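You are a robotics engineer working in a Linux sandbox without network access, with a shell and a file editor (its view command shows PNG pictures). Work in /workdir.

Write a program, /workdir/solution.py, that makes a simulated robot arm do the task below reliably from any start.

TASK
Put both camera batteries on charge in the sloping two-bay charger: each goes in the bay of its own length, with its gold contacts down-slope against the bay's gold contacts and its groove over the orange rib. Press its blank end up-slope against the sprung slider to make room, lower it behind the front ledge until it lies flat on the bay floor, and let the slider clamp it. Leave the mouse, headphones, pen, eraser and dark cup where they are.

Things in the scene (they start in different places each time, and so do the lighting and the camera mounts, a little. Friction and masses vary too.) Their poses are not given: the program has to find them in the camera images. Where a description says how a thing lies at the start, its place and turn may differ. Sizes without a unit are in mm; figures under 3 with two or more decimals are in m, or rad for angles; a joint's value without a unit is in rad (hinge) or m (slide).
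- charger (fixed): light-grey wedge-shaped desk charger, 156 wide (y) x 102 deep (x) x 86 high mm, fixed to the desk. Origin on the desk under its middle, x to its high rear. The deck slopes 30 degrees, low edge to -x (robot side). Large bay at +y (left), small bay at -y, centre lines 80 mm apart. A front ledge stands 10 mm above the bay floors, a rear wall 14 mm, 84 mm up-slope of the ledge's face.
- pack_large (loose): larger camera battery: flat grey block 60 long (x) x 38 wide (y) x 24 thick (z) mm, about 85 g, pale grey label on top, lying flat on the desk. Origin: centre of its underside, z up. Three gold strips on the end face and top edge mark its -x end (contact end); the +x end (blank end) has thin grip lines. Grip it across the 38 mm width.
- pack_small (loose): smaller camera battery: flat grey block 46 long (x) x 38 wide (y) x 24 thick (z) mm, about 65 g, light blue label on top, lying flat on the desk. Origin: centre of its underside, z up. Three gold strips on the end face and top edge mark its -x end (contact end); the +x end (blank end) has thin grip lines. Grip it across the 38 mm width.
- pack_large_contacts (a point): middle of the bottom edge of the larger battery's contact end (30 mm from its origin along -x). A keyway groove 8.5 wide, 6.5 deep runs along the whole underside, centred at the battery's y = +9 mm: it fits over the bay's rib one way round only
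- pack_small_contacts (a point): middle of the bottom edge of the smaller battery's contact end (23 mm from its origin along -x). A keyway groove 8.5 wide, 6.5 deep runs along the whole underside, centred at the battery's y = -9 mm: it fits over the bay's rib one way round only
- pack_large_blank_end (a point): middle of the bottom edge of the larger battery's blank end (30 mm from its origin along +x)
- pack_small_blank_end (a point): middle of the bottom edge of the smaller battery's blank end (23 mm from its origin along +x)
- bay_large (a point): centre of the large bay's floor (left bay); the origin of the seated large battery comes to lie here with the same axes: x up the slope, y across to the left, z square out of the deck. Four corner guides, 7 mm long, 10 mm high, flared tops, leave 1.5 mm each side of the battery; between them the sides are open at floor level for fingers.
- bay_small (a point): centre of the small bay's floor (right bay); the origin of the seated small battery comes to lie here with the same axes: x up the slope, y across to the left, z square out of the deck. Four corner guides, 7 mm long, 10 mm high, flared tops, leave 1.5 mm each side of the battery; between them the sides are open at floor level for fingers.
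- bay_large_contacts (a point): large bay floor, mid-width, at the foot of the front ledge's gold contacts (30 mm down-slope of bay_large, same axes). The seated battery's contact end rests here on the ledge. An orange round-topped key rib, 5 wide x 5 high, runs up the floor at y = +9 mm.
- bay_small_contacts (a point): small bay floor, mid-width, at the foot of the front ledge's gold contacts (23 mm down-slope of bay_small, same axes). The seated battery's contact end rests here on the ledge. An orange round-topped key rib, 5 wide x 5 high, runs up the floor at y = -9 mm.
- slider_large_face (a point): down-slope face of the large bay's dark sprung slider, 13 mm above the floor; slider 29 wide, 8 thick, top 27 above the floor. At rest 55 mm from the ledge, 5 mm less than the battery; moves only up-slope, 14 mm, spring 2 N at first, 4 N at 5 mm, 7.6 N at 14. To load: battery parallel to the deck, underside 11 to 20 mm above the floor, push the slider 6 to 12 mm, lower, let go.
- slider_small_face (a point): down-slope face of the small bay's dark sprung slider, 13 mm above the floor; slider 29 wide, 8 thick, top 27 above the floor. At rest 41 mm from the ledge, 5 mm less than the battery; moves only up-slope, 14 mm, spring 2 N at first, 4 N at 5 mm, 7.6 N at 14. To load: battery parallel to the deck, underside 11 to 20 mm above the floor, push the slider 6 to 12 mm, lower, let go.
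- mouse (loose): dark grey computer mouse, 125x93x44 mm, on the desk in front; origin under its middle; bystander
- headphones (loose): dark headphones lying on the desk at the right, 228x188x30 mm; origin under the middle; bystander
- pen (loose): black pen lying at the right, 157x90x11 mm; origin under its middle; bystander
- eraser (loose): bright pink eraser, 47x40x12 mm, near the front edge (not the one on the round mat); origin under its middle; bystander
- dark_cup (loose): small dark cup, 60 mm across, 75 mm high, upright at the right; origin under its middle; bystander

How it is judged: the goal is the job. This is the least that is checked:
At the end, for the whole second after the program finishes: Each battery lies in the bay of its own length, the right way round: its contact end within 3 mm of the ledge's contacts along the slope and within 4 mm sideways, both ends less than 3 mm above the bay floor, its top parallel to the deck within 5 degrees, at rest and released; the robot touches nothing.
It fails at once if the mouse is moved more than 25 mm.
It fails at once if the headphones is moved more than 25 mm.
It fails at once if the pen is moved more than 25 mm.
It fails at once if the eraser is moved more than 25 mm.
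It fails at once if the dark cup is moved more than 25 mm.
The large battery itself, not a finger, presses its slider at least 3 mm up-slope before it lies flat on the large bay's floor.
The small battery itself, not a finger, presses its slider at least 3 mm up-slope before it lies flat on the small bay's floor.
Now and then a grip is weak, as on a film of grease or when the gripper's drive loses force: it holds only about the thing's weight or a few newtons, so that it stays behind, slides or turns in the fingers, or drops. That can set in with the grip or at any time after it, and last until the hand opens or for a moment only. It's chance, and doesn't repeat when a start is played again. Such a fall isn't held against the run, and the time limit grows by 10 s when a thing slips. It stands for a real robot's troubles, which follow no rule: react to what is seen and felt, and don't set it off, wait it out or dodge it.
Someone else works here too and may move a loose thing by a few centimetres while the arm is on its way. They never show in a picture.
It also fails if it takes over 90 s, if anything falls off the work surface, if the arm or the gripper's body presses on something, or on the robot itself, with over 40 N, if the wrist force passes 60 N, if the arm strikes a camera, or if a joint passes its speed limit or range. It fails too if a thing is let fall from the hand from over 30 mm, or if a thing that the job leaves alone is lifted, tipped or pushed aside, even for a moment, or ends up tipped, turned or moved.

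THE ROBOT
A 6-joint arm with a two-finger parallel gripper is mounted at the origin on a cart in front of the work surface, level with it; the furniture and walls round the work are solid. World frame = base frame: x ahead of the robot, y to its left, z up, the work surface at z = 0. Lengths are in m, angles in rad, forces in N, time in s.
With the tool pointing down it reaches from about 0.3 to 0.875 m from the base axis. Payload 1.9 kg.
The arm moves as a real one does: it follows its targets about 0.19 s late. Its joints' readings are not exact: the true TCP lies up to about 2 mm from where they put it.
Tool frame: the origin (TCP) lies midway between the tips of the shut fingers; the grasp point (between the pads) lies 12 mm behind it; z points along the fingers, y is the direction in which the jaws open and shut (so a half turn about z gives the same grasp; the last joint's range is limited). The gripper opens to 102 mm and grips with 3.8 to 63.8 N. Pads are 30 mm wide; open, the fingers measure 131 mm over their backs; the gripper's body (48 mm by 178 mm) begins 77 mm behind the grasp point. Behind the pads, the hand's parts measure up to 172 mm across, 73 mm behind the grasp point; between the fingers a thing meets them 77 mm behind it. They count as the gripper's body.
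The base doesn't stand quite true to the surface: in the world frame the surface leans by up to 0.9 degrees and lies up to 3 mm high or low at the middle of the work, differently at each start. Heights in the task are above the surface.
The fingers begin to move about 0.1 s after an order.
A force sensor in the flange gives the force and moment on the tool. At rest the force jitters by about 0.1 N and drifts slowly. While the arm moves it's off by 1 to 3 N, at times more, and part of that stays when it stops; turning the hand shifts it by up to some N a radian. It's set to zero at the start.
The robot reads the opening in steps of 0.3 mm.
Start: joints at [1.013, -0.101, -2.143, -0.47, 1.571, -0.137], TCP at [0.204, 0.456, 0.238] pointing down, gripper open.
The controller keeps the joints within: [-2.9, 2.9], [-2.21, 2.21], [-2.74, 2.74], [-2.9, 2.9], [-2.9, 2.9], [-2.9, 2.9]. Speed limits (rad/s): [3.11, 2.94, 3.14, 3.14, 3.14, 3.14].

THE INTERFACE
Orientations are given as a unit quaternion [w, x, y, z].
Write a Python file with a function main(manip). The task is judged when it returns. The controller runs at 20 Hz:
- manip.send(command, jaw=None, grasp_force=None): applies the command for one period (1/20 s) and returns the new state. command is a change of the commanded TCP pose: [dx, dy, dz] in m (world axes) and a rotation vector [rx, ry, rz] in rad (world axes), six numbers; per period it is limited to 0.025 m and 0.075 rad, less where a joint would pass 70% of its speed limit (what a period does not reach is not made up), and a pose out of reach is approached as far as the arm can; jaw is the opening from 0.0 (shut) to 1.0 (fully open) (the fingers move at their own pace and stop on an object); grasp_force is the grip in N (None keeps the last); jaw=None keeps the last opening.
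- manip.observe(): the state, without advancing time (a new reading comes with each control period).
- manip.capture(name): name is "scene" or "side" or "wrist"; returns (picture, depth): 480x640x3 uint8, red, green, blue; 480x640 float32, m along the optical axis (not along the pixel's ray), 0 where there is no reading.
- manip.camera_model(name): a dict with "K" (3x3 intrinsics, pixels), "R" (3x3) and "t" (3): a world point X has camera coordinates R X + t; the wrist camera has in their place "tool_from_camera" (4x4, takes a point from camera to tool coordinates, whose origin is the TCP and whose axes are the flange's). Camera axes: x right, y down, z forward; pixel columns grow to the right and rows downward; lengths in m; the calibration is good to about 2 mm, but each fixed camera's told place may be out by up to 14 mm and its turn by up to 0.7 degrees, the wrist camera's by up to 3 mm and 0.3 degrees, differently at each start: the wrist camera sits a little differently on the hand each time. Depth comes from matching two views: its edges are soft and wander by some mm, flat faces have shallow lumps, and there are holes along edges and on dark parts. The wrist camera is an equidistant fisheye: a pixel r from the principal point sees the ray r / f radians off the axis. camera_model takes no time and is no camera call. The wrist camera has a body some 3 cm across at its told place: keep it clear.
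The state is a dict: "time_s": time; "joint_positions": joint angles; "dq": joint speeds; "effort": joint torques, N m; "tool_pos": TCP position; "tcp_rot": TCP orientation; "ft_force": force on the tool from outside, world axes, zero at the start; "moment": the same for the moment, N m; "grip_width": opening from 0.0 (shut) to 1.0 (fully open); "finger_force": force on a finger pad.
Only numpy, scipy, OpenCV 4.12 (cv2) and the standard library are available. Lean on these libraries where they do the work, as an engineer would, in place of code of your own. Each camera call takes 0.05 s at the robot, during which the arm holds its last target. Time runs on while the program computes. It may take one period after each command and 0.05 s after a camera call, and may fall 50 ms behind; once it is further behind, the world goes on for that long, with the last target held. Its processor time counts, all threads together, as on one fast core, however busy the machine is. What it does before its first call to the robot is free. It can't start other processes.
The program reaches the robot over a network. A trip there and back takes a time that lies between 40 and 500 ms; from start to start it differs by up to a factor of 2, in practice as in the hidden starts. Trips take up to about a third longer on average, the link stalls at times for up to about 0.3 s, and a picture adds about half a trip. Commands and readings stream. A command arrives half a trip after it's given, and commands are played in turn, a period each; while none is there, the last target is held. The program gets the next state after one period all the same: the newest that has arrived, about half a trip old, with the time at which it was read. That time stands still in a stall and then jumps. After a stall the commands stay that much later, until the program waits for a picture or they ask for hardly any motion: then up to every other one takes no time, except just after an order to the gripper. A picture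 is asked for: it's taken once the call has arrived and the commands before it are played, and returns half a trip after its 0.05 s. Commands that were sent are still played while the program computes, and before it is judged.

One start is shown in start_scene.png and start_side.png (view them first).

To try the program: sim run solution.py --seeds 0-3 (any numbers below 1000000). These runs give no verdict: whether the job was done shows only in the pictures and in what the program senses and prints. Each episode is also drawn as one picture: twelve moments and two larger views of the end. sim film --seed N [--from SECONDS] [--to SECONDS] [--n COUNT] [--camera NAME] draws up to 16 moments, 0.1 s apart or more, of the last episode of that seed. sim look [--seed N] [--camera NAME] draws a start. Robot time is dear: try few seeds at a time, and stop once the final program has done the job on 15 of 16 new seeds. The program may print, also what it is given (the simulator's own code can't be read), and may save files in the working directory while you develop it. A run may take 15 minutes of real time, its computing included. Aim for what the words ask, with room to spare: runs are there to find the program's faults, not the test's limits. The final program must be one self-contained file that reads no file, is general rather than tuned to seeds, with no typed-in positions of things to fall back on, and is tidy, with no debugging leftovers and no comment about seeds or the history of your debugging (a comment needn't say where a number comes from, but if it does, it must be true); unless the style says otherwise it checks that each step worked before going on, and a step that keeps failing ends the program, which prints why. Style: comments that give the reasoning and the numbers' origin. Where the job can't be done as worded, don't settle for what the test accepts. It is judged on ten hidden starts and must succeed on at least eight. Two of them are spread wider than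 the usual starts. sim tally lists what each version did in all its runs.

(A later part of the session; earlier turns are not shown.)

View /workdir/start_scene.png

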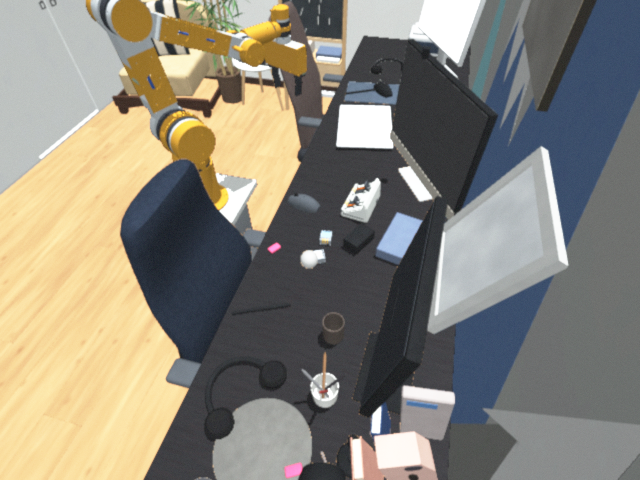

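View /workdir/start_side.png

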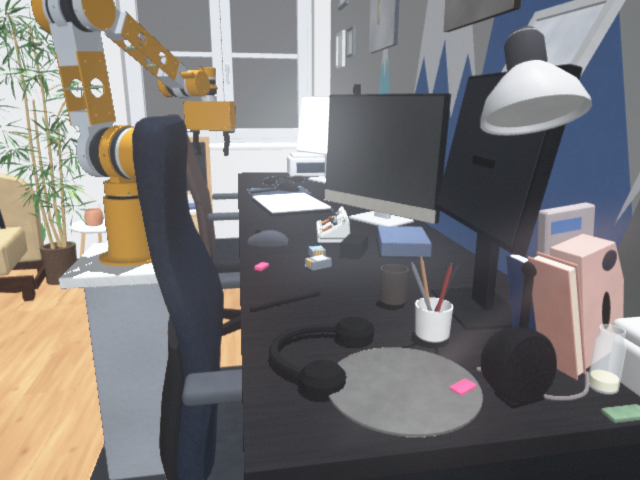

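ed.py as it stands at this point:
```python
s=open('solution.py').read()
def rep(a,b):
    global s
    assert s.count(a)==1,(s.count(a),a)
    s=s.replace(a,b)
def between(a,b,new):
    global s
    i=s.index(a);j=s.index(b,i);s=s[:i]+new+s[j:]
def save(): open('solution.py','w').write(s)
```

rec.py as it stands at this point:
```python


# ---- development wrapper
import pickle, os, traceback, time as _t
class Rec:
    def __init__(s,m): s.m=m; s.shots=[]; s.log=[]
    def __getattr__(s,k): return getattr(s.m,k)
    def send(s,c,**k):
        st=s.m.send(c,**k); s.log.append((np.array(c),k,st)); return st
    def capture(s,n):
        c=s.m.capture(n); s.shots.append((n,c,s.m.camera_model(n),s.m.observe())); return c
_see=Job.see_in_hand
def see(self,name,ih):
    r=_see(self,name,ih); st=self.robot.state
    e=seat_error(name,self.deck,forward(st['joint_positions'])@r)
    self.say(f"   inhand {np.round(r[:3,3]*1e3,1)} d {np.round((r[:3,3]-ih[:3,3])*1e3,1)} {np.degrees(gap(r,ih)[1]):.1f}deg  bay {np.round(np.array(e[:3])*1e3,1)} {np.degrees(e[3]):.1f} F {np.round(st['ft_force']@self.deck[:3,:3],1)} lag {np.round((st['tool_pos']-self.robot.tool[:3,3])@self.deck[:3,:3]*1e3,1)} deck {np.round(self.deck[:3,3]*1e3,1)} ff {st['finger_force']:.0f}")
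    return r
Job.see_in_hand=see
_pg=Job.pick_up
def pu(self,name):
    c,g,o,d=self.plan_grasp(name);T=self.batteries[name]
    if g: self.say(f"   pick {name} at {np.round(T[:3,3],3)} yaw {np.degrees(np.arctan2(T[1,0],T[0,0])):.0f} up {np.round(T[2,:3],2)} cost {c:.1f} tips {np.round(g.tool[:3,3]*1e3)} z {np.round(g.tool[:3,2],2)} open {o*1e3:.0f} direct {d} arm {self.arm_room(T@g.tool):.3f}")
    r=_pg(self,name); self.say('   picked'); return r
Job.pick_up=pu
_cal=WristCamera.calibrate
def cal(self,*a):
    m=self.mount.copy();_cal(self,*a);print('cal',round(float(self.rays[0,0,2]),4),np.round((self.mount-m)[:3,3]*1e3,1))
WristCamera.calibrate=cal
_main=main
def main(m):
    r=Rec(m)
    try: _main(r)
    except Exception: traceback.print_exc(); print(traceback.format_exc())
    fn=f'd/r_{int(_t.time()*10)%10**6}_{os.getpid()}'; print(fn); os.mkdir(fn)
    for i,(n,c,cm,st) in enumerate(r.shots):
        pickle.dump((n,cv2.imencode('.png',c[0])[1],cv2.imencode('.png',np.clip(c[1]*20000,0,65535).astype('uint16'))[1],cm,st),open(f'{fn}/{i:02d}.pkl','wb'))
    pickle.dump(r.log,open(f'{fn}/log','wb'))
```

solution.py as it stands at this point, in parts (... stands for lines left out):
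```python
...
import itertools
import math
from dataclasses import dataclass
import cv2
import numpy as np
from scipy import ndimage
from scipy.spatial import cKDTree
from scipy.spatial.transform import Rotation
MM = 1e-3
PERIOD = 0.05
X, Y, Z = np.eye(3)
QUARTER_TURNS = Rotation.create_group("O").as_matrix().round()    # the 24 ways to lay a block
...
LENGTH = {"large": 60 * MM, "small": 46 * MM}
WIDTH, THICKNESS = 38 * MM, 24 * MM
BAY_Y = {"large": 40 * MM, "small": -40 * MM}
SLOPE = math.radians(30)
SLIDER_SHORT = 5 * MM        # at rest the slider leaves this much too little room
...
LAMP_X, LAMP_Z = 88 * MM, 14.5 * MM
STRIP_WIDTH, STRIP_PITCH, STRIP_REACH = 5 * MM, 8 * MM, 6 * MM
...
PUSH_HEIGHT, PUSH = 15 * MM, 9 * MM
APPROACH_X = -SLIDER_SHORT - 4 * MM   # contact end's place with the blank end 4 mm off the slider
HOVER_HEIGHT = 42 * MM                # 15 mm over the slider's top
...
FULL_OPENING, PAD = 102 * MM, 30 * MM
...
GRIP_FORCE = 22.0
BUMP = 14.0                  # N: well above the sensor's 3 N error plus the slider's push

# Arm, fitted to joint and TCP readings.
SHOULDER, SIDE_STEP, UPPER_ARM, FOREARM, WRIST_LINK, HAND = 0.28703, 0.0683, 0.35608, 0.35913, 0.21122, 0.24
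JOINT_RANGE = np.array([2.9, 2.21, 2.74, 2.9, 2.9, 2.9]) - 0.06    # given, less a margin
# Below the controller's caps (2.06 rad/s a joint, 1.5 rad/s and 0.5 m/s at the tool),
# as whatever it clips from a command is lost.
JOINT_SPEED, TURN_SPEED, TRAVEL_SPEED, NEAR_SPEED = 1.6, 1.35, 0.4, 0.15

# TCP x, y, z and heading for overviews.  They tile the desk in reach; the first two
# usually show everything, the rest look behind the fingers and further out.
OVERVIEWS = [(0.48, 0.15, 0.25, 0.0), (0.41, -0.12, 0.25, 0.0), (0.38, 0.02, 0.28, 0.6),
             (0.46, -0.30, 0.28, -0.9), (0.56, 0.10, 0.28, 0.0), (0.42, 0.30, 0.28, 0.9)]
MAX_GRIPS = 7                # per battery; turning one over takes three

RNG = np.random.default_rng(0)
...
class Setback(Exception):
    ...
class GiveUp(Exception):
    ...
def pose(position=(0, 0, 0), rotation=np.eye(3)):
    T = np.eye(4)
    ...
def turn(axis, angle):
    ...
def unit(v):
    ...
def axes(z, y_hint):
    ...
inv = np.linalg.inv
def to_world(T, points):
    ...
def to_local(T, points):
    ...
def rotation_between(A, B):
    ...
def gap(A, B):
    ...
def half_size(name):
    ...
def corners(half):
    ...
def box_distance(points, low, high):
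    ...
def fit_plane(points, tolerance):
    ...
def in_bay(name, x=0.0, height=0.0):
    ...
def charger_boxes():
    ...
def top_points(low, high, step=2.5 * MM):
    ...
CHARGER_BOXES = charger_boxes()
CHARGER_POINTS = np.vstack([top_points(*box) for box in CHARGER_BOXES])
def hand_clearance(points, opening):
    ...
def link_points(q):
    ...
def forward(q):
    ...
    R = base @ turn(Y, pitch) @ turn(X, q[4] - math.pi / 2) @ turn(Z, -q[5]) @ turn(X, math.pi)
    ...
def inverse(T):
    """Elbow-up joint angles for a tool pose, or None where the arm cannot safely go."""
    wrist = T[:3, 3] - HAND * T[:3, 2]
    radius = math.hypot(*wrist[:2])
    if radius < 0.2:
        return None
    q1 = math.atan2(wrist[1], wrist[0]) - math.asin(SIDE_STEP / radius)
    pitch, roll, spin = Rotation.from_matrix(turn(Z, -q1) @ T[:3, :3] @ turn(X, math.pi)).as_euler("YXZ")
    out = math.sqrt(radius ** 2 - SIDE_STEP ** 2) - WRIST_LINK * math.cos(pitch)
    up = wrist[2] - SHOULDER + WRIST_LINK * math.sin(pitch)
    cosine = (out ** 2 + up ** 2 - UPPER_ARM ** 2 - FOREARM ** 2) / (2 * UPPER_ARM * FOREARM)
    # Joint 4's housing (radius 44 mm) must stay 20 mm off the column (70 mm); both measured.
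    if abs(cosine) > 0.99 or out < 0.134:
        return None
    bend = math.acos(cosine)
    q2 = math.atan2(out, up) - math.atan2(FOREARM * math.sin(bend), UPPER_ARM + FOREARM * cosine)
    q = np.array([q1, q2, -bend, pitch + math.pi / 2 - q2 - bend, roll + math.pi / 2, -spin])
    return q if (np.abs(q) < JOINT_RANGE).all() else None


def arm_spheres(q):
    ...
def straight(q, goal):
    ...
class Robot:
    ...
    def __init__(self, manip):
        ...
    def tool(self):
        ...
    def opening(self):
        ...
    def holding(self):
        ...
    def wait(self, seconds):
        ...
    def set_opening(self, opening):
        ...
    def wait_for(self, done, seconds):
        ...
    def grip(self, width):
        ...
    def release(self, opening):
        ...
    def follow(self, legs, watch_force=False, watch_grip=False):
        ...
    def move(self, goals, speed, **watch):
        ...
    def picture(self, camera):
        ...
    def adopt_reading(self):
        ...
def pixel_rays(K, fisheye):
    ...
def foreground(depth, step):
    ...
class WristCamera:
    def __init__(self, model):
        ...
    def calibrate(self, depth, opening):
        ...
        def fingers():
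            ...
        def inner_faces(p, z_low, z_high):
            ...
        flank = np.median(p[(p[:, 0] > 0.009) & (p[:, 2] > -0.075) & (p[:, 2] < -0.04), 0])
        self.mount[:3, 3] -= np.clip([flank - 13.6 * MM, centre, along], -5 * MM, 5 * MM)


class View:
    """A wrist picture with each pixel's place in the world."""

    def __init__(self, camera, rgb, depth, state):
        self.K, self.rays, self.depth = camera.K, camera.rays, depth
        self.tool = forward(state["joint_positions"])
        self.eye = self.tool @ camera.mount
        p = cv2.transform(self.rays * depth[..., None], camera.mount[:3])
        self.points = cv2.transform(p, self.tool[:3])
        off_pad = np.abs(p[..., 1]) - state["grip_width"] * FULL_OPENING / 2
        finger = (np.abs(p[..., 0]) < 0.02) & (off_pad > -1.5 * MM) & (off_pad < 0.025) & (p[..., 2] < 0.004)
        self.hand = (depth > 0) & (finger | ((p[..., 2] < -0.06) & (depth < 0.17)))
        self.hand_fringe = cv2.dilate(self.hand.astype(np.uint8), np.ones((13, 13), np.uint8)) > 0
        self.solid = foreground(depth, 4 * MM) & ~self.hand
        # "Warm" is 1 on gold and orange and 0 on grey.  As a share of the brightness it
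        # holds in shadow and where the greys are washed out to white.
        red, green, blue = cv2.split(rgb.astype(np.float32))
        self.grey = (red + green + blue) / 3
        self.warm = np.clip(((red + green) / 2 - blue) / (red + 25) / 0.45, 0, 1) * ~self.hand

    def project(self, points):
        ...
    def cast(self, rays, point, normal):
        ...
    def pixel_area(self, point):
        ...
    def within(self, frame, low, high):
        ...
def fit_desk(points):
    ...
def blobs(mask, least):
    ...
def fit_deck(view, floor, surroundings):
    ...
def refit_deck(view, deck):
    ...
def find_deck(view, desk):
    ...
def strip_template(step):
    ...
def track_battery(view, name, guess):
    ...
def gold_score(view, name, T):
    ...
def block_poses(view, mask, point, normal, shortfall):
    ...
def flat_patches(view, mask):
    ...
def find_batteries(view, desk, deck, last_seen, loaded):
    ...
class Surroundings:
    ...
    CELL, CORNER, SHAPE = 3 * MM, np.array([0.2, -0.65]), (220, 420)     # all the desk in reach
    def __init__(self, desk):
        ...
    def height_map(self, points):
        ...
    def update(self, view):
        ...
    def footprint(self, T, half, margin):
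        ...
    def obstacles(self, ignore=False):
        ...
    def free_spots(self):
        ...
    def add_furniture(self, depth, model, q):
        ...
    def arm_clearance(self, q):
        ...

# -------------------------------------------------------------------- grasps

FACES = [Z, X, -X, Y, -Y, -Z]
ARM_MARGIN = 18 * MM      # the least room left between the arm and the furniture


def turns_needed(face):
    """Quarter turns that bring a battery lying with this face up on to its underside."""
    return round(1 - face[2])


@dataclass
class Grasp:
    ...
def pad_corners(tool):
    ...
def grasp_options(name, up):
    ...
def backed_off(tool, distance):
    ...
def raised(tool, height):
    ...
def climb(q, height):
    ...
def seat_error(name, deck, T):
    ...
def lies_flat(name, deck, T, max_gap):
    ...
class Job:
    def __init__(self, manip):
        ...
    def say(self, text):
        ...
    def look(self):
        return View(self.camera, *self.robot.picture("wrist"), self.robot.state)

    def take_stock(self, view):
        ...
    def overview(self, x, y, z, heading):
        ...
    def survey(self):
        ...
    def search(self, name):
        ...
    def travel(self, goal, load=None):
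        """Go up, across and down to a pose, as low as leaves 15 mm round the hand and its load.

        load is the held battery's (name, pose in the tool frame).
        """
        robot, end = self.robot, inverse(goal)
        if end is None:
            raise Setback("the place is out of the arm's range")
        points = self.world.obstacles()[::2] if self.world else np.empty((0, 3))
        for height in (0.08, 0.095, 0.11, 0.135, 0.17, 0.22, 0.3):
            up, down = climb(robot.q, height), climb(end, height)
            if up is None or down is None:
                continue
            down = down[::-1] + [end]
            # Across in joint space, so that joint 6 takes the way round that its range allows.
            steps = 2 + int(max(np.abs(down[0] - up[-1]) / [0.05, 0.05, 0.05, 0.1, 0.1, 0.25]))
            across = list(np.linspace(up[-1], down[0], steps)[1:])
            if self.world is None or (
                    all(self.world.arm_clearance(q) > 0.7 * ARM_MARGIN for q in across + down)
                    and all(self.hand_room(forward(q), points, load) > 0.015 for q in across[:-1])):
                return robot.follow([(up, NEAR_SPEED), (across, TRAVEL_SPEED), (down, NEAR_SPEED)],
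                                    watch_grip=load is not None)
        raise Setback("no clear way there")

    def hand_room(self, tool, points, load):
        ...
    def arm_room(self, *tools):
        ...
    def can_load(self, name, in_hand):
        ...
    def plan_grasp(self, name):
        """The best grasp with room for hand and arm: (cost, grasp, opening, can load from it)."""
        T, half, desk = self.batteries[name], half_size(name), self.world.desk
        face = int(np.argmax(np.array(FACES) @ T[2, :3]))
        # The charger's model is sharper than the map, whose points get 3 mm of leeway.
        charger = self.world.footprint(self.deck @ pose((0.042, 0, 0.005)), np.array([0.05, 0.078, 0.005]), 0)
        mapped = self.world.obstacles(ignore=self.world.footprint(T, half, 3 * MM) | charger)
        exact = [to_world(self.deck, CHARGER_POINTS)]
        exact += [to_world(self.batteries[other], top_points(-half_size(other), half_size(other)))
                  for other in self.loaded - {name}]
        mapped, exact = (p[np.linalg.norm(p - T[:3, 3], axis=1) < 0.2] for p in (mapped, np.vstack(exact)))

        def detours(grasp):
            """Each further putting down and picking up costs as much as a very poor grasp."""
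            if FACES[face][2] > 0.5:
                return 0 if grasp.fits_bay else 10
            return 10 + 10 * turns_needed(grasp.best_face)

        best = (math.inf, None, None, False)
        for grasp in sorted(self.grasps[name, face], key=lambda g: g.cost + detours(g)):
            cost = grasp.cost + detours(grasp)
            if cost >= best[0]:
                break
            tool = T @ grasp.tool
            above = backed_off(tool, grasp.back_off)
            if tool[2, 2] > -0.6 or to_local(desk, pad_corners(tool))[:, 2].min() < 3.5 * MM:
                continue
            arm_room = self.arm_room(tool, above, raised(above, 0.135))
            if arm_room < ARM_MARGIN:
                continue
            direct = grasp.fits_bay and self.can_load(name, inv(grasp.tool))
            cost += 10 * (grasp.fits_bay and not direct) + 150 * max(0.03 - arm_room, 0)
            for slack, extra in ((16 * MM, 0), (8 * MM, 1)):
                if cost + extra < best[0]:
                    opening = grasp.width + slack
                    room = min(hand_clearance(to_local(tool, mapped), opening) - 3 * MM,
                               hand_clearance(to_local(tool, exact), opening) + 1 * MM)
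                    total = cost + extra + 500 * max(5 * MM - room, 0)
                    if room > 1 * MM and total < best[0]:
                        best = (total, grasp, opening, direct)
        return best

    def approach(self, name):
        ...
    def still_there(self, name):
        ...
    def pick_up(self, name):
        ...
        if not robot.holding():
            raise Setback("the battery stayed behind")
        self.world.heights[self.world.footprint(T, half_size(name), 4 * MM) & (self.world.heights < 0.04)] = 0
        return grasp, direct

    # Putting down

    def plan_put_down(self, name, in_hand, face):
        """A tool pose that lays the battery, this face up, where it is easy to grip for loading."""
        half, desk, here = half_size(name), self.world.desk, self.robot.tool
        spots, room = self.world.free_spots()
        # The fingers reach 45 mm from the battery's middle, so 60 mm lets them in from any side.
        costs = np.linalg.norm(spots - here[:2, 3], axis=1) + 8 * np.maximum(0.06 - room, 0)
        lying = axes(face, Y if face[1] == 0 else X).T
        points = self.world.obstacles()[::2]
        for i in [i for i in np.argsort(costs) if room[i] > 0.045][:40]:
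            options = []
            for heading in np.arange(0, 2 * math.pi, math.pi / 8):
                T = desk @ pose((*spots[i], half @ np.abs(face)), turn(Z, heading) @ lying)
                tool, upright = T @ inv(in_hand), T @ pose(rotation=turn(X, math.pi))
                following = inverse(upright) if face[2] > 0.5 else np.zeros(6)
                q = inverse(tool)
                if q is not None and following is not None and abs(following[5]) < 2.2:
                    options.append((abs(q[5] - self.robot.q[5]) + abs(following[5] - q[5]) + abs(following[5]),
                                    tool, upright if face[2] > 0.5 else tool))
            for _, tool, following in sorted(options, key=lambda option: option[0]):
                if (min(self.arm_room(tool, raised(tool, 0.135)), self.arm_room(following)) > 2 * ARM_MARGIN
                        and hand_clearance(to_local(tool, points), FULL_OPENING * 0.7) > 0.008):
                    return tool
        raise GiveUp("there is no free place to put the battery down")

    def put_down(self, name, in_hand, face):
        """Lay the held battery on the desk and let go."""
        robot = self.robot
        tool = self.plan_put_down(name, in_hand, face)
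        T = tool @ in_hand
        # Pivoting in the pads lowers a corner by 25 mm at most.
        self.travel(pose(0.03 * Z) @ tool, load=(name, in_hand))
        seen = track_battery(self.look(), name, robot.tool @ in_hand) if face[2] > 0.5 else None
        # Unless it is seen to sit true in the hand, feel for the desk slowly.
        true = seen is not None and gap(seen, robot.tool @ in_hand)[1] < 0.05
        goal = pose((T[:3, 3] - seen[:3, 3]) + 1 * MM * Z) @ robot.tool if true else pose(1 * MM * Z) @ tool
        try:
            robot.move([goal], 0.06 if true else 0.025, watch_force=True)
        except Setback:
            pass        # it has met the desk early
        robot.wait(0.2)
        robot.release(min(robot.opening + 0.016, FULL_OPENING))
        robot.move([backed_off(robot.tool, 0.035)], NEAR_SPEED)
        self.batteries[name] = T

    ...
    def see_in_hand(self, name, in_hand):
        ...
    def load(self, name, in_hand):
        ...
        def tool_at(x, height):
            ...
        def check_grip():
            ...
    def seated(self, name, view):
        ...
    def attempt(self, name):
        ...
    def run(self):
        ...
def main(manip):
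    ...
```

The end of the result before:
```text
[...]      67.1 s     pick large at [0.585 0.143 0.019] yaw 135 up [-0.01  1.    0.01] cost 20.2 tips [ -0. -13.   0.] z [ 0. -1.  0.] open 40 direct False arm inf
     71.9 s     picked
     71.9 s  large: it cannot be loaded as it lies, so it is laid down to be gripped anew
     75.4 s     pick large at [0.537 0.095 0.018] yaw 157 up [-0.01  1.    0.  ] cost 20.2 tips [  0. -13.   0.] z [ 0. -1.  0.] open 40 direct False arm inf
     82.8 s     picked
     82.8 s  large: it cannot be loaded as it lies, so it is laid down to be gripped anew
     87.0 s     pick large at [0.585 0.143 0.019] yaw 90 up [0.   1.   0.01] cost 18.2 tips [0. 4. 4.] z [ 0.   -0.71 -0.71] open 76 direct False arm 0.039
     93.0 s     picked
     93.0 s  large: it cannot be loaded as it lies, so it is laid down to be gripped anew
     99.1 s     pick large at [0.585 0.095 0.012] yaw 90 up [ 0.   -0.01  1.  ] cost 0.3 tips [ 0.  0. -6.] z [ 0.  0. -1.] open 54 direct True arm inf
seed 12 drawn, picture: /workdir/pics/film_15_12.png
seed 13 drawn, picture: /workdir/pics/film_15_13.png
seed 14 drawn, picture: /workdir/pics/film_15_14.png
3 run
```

```bash
cd /workdir; python3 - <<'E'
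from ed import *
rep('''    # Joint 4's housing (radius 44 mm) must stay 20 mm off the column (70 mm); both measured.
    if abs(cosine) > 0.99 or out < 0.134:
''','''    # Joint 4's housing (radius 44 mm) must stay 20 mm off the column (70 mm; both measured)
    # and 20 mm over the 44 mm mouse at the desk's front.
    if abs(cosine) > 0.99 or out < 0.134 or SHOULDER + up < 0.108:
''')
rep("def __init__(self, camera, rgb, depth, state):","def __init__(self, camera, rgb, depth, state, gripping=False):")
rep('''        off_pad = np.abs(p[..., 1]) - state["grip_width"] * FULL_OPENING / 2
        finger = (np.abs(p[..., 0]) < 0.02) & (off_pad > -1.5 * MM) & (off_pad < 0.025) & (p[..., 2] < 0.004)
''','''        # Open fingers may still be on the move, so then their whole track counts as hand.
        inner = state["grip_width"] * FULL_OPENING / 2 - 1.5 * MM if gripping else 0
        sideways = np.abs(p[..., 1])
        finger = (np.abs(p[..., 0]) < 0.02) & (sideways >= inner) & (sideways < 0.075) & (p[..., 2] < 0.004)
''')
rep('self.robot.picture("wrist"), self.robot.state)','self.robot.picture("wrist"), self.robot.state, self.robot.gripping)')
rep('''JOINT_SPEED, TURN_SPEED, TRAVEL_SPEED, NEAR_SPEED = 1.6, 1.35, 0.4, 0.15
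''','''JOINT_SPEED, TURN_SPEED, TRAVEL_SPEED = 1.6, 1.35, 0.4
CARRY_SPEED, NEAR_SPEED = 0.28, 0.17      # with a battery in hand; going up or down among things
''')
rep('''                return robot.follow([(up, NEAR_SPEED), (across, TRAVEL_SPEED), (down, NEAR_SPEED)],
                                    watch_grip=load is not None)
''','''                speed = TRAVEL_SPEED if load is None else CARRY_SPEED
                return robot.follow([(up, NEAR_SPEED), (across, speed), (down, NEAR_SPEED)], watch_grip=load is not None)
''')
between('''    def plan_put_down''','''    def put_down''','''    def plan_put_down(self, name, in_hand, face):
        """A tool pose that lays the battery down, this face up, where the next grip is easy."""
        half, desk, robot = half_size(name), self.world.desk, self.robot
        spots, room = self.world.free_spots()
        # The fingers reach 45 mm from the battery's middle, so 60 mm lets them in from any side.
        costs = np.linalg.norm(spots - robot.tool[:2, 3], axis=1) + 8 * np.maximum(0.06 - room, 0)
        lying = axes(face, Y if face[1] == 0 else X).T
        # The next grip must load it or turn it further; the two cheapest are each other's half turn.
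        useful = [grasp for grasp in self.grasps[name, face_index(face)]
                  if grasp.fits_bay or turns_needed(grasp.best_face) < turns_needed(face)]
        useful = useful[:1 if face[2] > 0.5 else 2]
        points = self.world.obstacles()[::2]

        def roomy(tool, width):
            return (self.arm_room(tool, raised(backed_off(tool, 0.035), 0.135)) > 2 * ARM_MARGIN
                    and hand_clearance(to_local(tool, points), width + 0.016) > 0.01)

        for i in [i for i in np.argsort(costs) if room[i] > 0.045][:40]:
            options = []
            for heading, grasp in itertools.product(np.arange(0, 2 * math.pi, math.pi / 6), useful):
                T = desk @ pose((*spots[i], half @ np.abs(face)), turn(Z, heading) @ lying)
                now, then = inverse(T @ inv(in_hand)), inverse(T @ grasp.tool)
                if now is not None and then is not None and abs(then[5]) < 2.3:
                    spin = abs(now[5] - robot.q[5]) + abs(then[5] - now[5]) + abs(then[5])
                    options.append((spin, T, grasp))
            for _, T, grasp in sorted(options, key=lambda option: option[0]):
                if roomy(T @ inv(in_hand), robot.opening) and roomy(T @ grasp.tool, grasp.width):
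                    return T @ inv(in_hand)
        raise GiveUp("there is no free place to put the battery down")

''')
rep('''def turns_needed''','''def face_index(direction):
    return int(np.argmax(np.array(FACES) @ direction))


def turns_needed''')
rep("face = int(np.argmax(np.array(FACES) @ T[2, :3]))","face = face_index(T[2, :3])")
save()
r=open('rec.py').read()
r=r.replace("s.shots=[]; s.log=[]","s.shots=[]; s.log=[]; s.fn=f'd/r_{int(_t.time()*10)%10**6}_{os.getpid()}'; print(s.fn); os.mkdir(s.fn)")
r=r.replace("s.shots.append((n,c,s.m.camera_model(n),s.m.observe())); return c","""s.shots.append(0)
        pickle.dump((n,cv2.imencode('.bmp',c[0])[1],cv2.imencode('.tif',np.clip(c[1]*20000,0,65535).astype('uint16'),[cv2.IMWRITE_TIFF_COMPRESSION,1])[1],s.m.camera_model(n),s.m.observe()),open(f'{s.fn}/{len(s.shots)-1:02d}.pkl','wb'))
        pickle.dump([(c_,k_,st_) for c_,k_,st_ in s.log[-400:]] if len(s.shots)%4==0 else [],open(f'{s.fn}/log{len(s.shots)}','wb')); pickle.dump([],open(f'{s.fn}/log','wb'))
        return c""")
r=r[:r.index("    fn=f'd/r_{int(_t.time()*10)%10**6}_{os.getpid()}'; print(fn)")]+"    pickle.dump(r.log,open(f'{r.fn}/log','wb'))\n"
r=r.replace("        st=s.m.send(c,**k); s.log.append((np.array(c),k,st)); return st","""        st=s.m.send(c,**k); s.log.append((np.array(c),k,st))
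        if len(s.log)>12 and np.linalg.norm(st['ft_force']-s.log[-12][2]['ft_force'])>14 and st['time_s']>getattr(s,'tb',0): s.tb=st['time_s']+1; print('      FORCE',round(st['time_s'],1),np.round(st['ft_force']-s.log[-12][2]['ft_force']),np.round(st['tool_pos'],3))
        return st""").replace("def __getattr__(s,k): return getattr(s.m,k)","tb=0\n    def __getattr__(s,k): return getattr(s.m,k)")
open('rec.py','w').write(r)
E
df -h . | tail -1; (cat solution.py rec.py inj.py; echo "PICK=False;FAULTS=[['carry','push']]") > dev.py; sim run dev.py --seeds 12-14 | cut -c1-190 | grep -v inhand
```

```text
/dev/vda        252G  2.6G   79G   4% /
seed 12: ran (111.16 s, 3.01 s of it while the program computed)
  peaks (forces smoothed over 0.04 s; joint_speed as a share of its limit): {'wrist_N': 7.99, 'joint_speed': 0.51}
  printed:
    d/r_265493_2027
    cal 1.0012 [-2.  -1.8  1.5]
      3.9 s     pick small at [ 0.484 -0.02   0.014] yaw -66 up [0.01 0.01 1.  ] cost 0.6 tips [0. 0. 1.] z [ 0.  0. -1.] open 54 direct True arm 0.098
      9.1 s     picked
     10.0 s  FORCED DROP carry
     10.7 s  small: the battery left the fingers
     12.4 s     pick small at [0.552 0.103 0.013] yaw -57 up [0.01 0.   1.  ] cost 1.1 tips [0. 0. 1.] z [ 0.  0. -1.] open 54 direct True arm inf
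     17.6 s  small: the battery stayed behind
     19.4 s     pick small at [0.552 0.102 0.014] yaw -57 up [0.01 0.01 1.  ] cost 0.7 tips [0. 0. 1.] z [ 0.  0. -1.] open 54 direct True arm inf
     24.5 s     picked
     28.1 s  FORCED DROP push
     29.9 s  small: the battery left the fingers
     31.7 s     pick large at [ 0.576 -0.332  0.016] yaw 127 up [-0.   -0.02  1.  ] cost 1.3 tips [-4. -0. -3.] z [-0.17  0.   -0.98] open 54 direct True arm 0.059
     34.8 s  large: it lies 8 mm and 1 degrees from where it was seen
     41.7 s     picked
     41.7 s  large: it cannot be loaded as it lies, so it is laid down to be gripped anew
          FORCE 44.8 [-6.  2. 17.] [ 0.609 -0.24   0.011]
     45.6 s     pick large at [ 0.609 -0.24   0.015] yaw 60 up [ 0.   -0.01  1.  ] cost 0.3 tips [ 0.  0. -6.] z [ 0.  0. -1.] open 54 direct True arm 0.101
     52.5 s  large: the battery stayed behind
     54.4 s     pick large at [ 0.614 -0.236  0.017] yaw 58 up [0.01 0.   1.  ] cost 0.3 tips [ 0.  0. -6.] z [ 0.  0. -1.] open 54 direct True arm 0.104
     59.6 s     picked
     69.0 s  large: seated (along 0.2 mm, across -0.2 mm, height 0.4 mm, tilt 0.5 degrees)
     69.0 s     pick small at [0.477 0.203 0.023] yaw -29 up [1.   0.01 0.02] cost 20.2 tips [-9. -0.  0.] z [-1.  0.  0.] open 40 direct False arm inf
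     75.1 s     picked
     75.1 s  small: it cannot be loaded as it lies, so it is laid down to be gripped anew
     79.0 s     pick small at [0.417 0.144 0.024] yaw 172 up [ 1.    0.01 -0.01] cost 14.5 tips [2. 0. 4.] z [-0.71  0.   -0.71] open 54 direct False arm inf
     87.1 s     picked
     87.1 s  small: it cannot be loaded as it lies, so it is laid down to be gripped anew
     93.1 s     pick small at [0.393 0.216 0.012] yaw 150 up [-0.01 -0.    1.  ] cost 0.5 tips [0. 0. 1.] z [ 0.  0. -1.] open 54 direct True arm inf
    100.2 s     picked
    109.0 s  small: seated (along 0.2 mm, across -0.2 mm, height 0.4 mm, tilt 0.6 degrees)
    109.7 s  large: seated (along 0.3 mm, across -0.2 mm, height 0.2 mm, tilt 0.1 degrees)
    109.7 s  small: seated (along 0.3 mm, across -0.3 mm, height 0.4 mm, tilt 0.6 degrees)
    109.7 s  both batteries are on charge
seed 13: ran (85.04 s, 2.38 s of it while the program computed)
  peaks (forces smoothed over 0.04 s; joint_speed as a share of its limit): {'wrist_N': 8.61, 'joint_speed': 0.51}; upsets: ['pack_large was moved 32 mm at 4.7 s']
  printed:
    d/r_265492_2030
    cal 1.0052 [-0.8 -3.7 -0.1]
      3.9 s     pick small at [ 0.446 -0.161  0.014] yaw 80 up [0.01 0.01 1.  ] cost 1.1 tips [0. 0. 1.] z [ 0.  0. -1.] open 54 direct True arm 0.026
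      9.2 s  small: the battery stayed behind
     11.4 s     pick small at [ 0.446 -0.163  0.015] yaw 81 up [0.01 0.01 1.  ] cost 1.2 tips [0. 0. 1.] z [ 0.  0. -1.] open 54 direct True arm 0.026
     16.8 s     picked
     18.2 s  FORCED DROP carry
     19.0 s  small: the battery left the fingers
     20.6 s     pick small at [0.57  0.082 0.014] yaw -34 up [ 0.01 -0.01  1.  ] cost 0.5 tips [0. 0. 1.] z [ 0.  0. -1.] open 54 direct True arm inf
     25.6 s  small: the battery stayed behind
     27.2 s     pick small at [0.57  0.082 0.015] yaw -33 up [-0.  0.  1.] cost 0.5 tips [0. 0. 1.] z [ 0.  0. -1.] open 54 direct True arm inf
     31.9 s     picked
     35.4 s  FORCED DROP push
     37.1 s  small: the battery left the fingers
     38.7 s     pick large at [ 0.469 -0.311  0.013] yaw 49 up [0.01 0.01 1.  ] cost 1.3 tips [-4. -0. -3.] z [-0.17  0.   -0.98] open 54 direct True arm 0.033
     45.0 s     picked
     55.1 s  large: seated (along -0.3 mm, across -0.7 mm, height 0.6 mm, tilt 0.6 degrees)
     55.1 s     pick small at [0.459 0.322 0.027] yaw -50 up [1.   0.01 0.03] cost 14.5 tips [2. 0. 4.] z [-0.71  0.   -0.71] open 54 direct False arm inf
     61.6 s     picked
     61.6 s  small: it cannot be loaded as it lies, so it is laid down to be gripped anew
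     67.1 s     pick small at [0.394 0.359 0.017] yaw 150 up [ 0.01 -0.    1.  ] cost 0.5 tips [0. 0. 1.] z [ 0.  0. -1.] open 54 direct True arm inf
     74.0 s     picked
     82.9 s  small: seated (along 0.0 mm, across -0.1 mm, height 0.6 mm, tilt 0.8 degrees)
     83.5 s  large: seated (along -0.1 mm, across -0.6 mm, height 0.5 mm, tilt 0.5 degrees)
     83.5 s  small: seated (along 0.0 mm, across -0.5 mm, height 0.6 mm, tilt 0.7 degrees)
     83.5 s  both batteries are on charge
seed 14: stopped at 90.00 s: out of time (90.0 s, 3.4 s of it while the program computed)
  peaks (forces smoothed over 0.04 s; joint_speed as a share of its limit): {'wrist_N': 15.84, 'joint_speed': 0.51}
  printed:
    d/r_265493_2029
    cal 1.007 [ 0.3 -2.6 -0.3]
      4.0 s     pick large at [0.458 0.01  0.012] yaw 116 up [-0.   -0.02  1.  ] cost 0.3 tips [ 0.  0. -6.] z [ 0.  0. -1.] open 54 direct True arm 0.106
      9.8 s     picked
     11.1 s  FORCED DROP carry
     11.8 s  large: the battery left the fingers
     13.5 s     pick small at [ 0.438 -0.214  0.012] yaw 64 up [-0.  0.  1.] cost 2.3 tips [0. 0. 4.] z [-0.17  0.   -0.98] open 54 direct True arm 0.026
     16.0 s  small: it lies 2 mm and 180 degrees from where it was seen
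     17.4 s  small: it lies 3 mm and 179 degrees from where it was seen
     18.9 s  small: it lies 3 mm and 179 degrees from where it was seen
     20.2 s  small: it lies 3 mm and 179 degrees from where it was seen
     20.2 s  small: it does not keep still
     22.3 s     pick large at [0.513 0.134 0.021] yaw 75 up [-0.04 -1.    0.09] cost 20.2 tips [ 0. 13.  0.] z [0. 1. 0.] open 40 direct False arm inf
     28.4 s     picked
     28.4 s  large: it cannot be loaded as it lies, so it is laid down to be gripped anew
     32.9 s     pick large at [0.585 0.095 0.019] yaw 180 up [-0.01 -1.   -0.  ] cost 17.5 tips [0. 2. 4.] z [ 0.    0.71 -0.71] open 76 direct False arm inf
     35.5 s  large: it lies 3 mm and 180 degrees from where it was seen
     39.6 s  large: it lies 6 mm and 179 degrees from where it was seen
     45.3 s     picked
     45.3 s  large: it cannot be loaded as it lies, so it is laid down to be gripped anew
     48.7 s     pick small at [ 0.439 -0.215  0.011] yaw 64 up [-0.03  0.01  1.  ] cost 1.8 tips [0. 0. 4.] z [-0.17  0.   -0.98] open 54 direct True arm 0.029
     51.8 s  small: it lies 2 mm and 179 degrees from where it was seen
     53.1 s  small: it lies 2 mm and 180 degrees from where it was seen
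     57.9 s     picked
     62.0 s  FORCED DROP push
     63.8 s  small: the battery left the fingers
     65.1 s     pick small at [0.408 0.213 0.01 ] yaw 20 up [ 0.02 -0.    1.  ] cost 0.5 tips [0. 0. 1.] z [ 0.  0. -1.] open 54 direct True arm inf
     69.8 s     picked
     77.3 s  small: seated (along -0.3 mm, across -0.3 mm, height 0.8 mm, tilt 0.6 degrees)
     77.3 s     pick large at [0.56  0.026 0.017] yaw -178 up [ 0.    1.   -0.03] cost 17.5 tips [-0. -2.  4.] z [ 0.   -0.71 -0.71] open 76 direct False arm inf
     83.8 s     picked
     83.8 s  large: it cannot be loaded as it lies, so it is laid down to be gripped anew
          FORCE 88.0 [-4.  1. 18.] [0.561 0.045 0.019]
     88.8 s     pick large at [0.561 0.047 0.011] yaw -30 up [0.01 0.   1.  ] cost 0.3 tips [ 0.  0. -6.] z [ 0.  0. -1.] open 54 direct True arm inf
seed 12 drawn, picture: /workdir/pics/film_18_12.png
seed 13 drawn, picture: /workdir/pics/film_18_13.png
seed 14 drawn, picture: /workdir/pics/film_18_14.png
3 run
```

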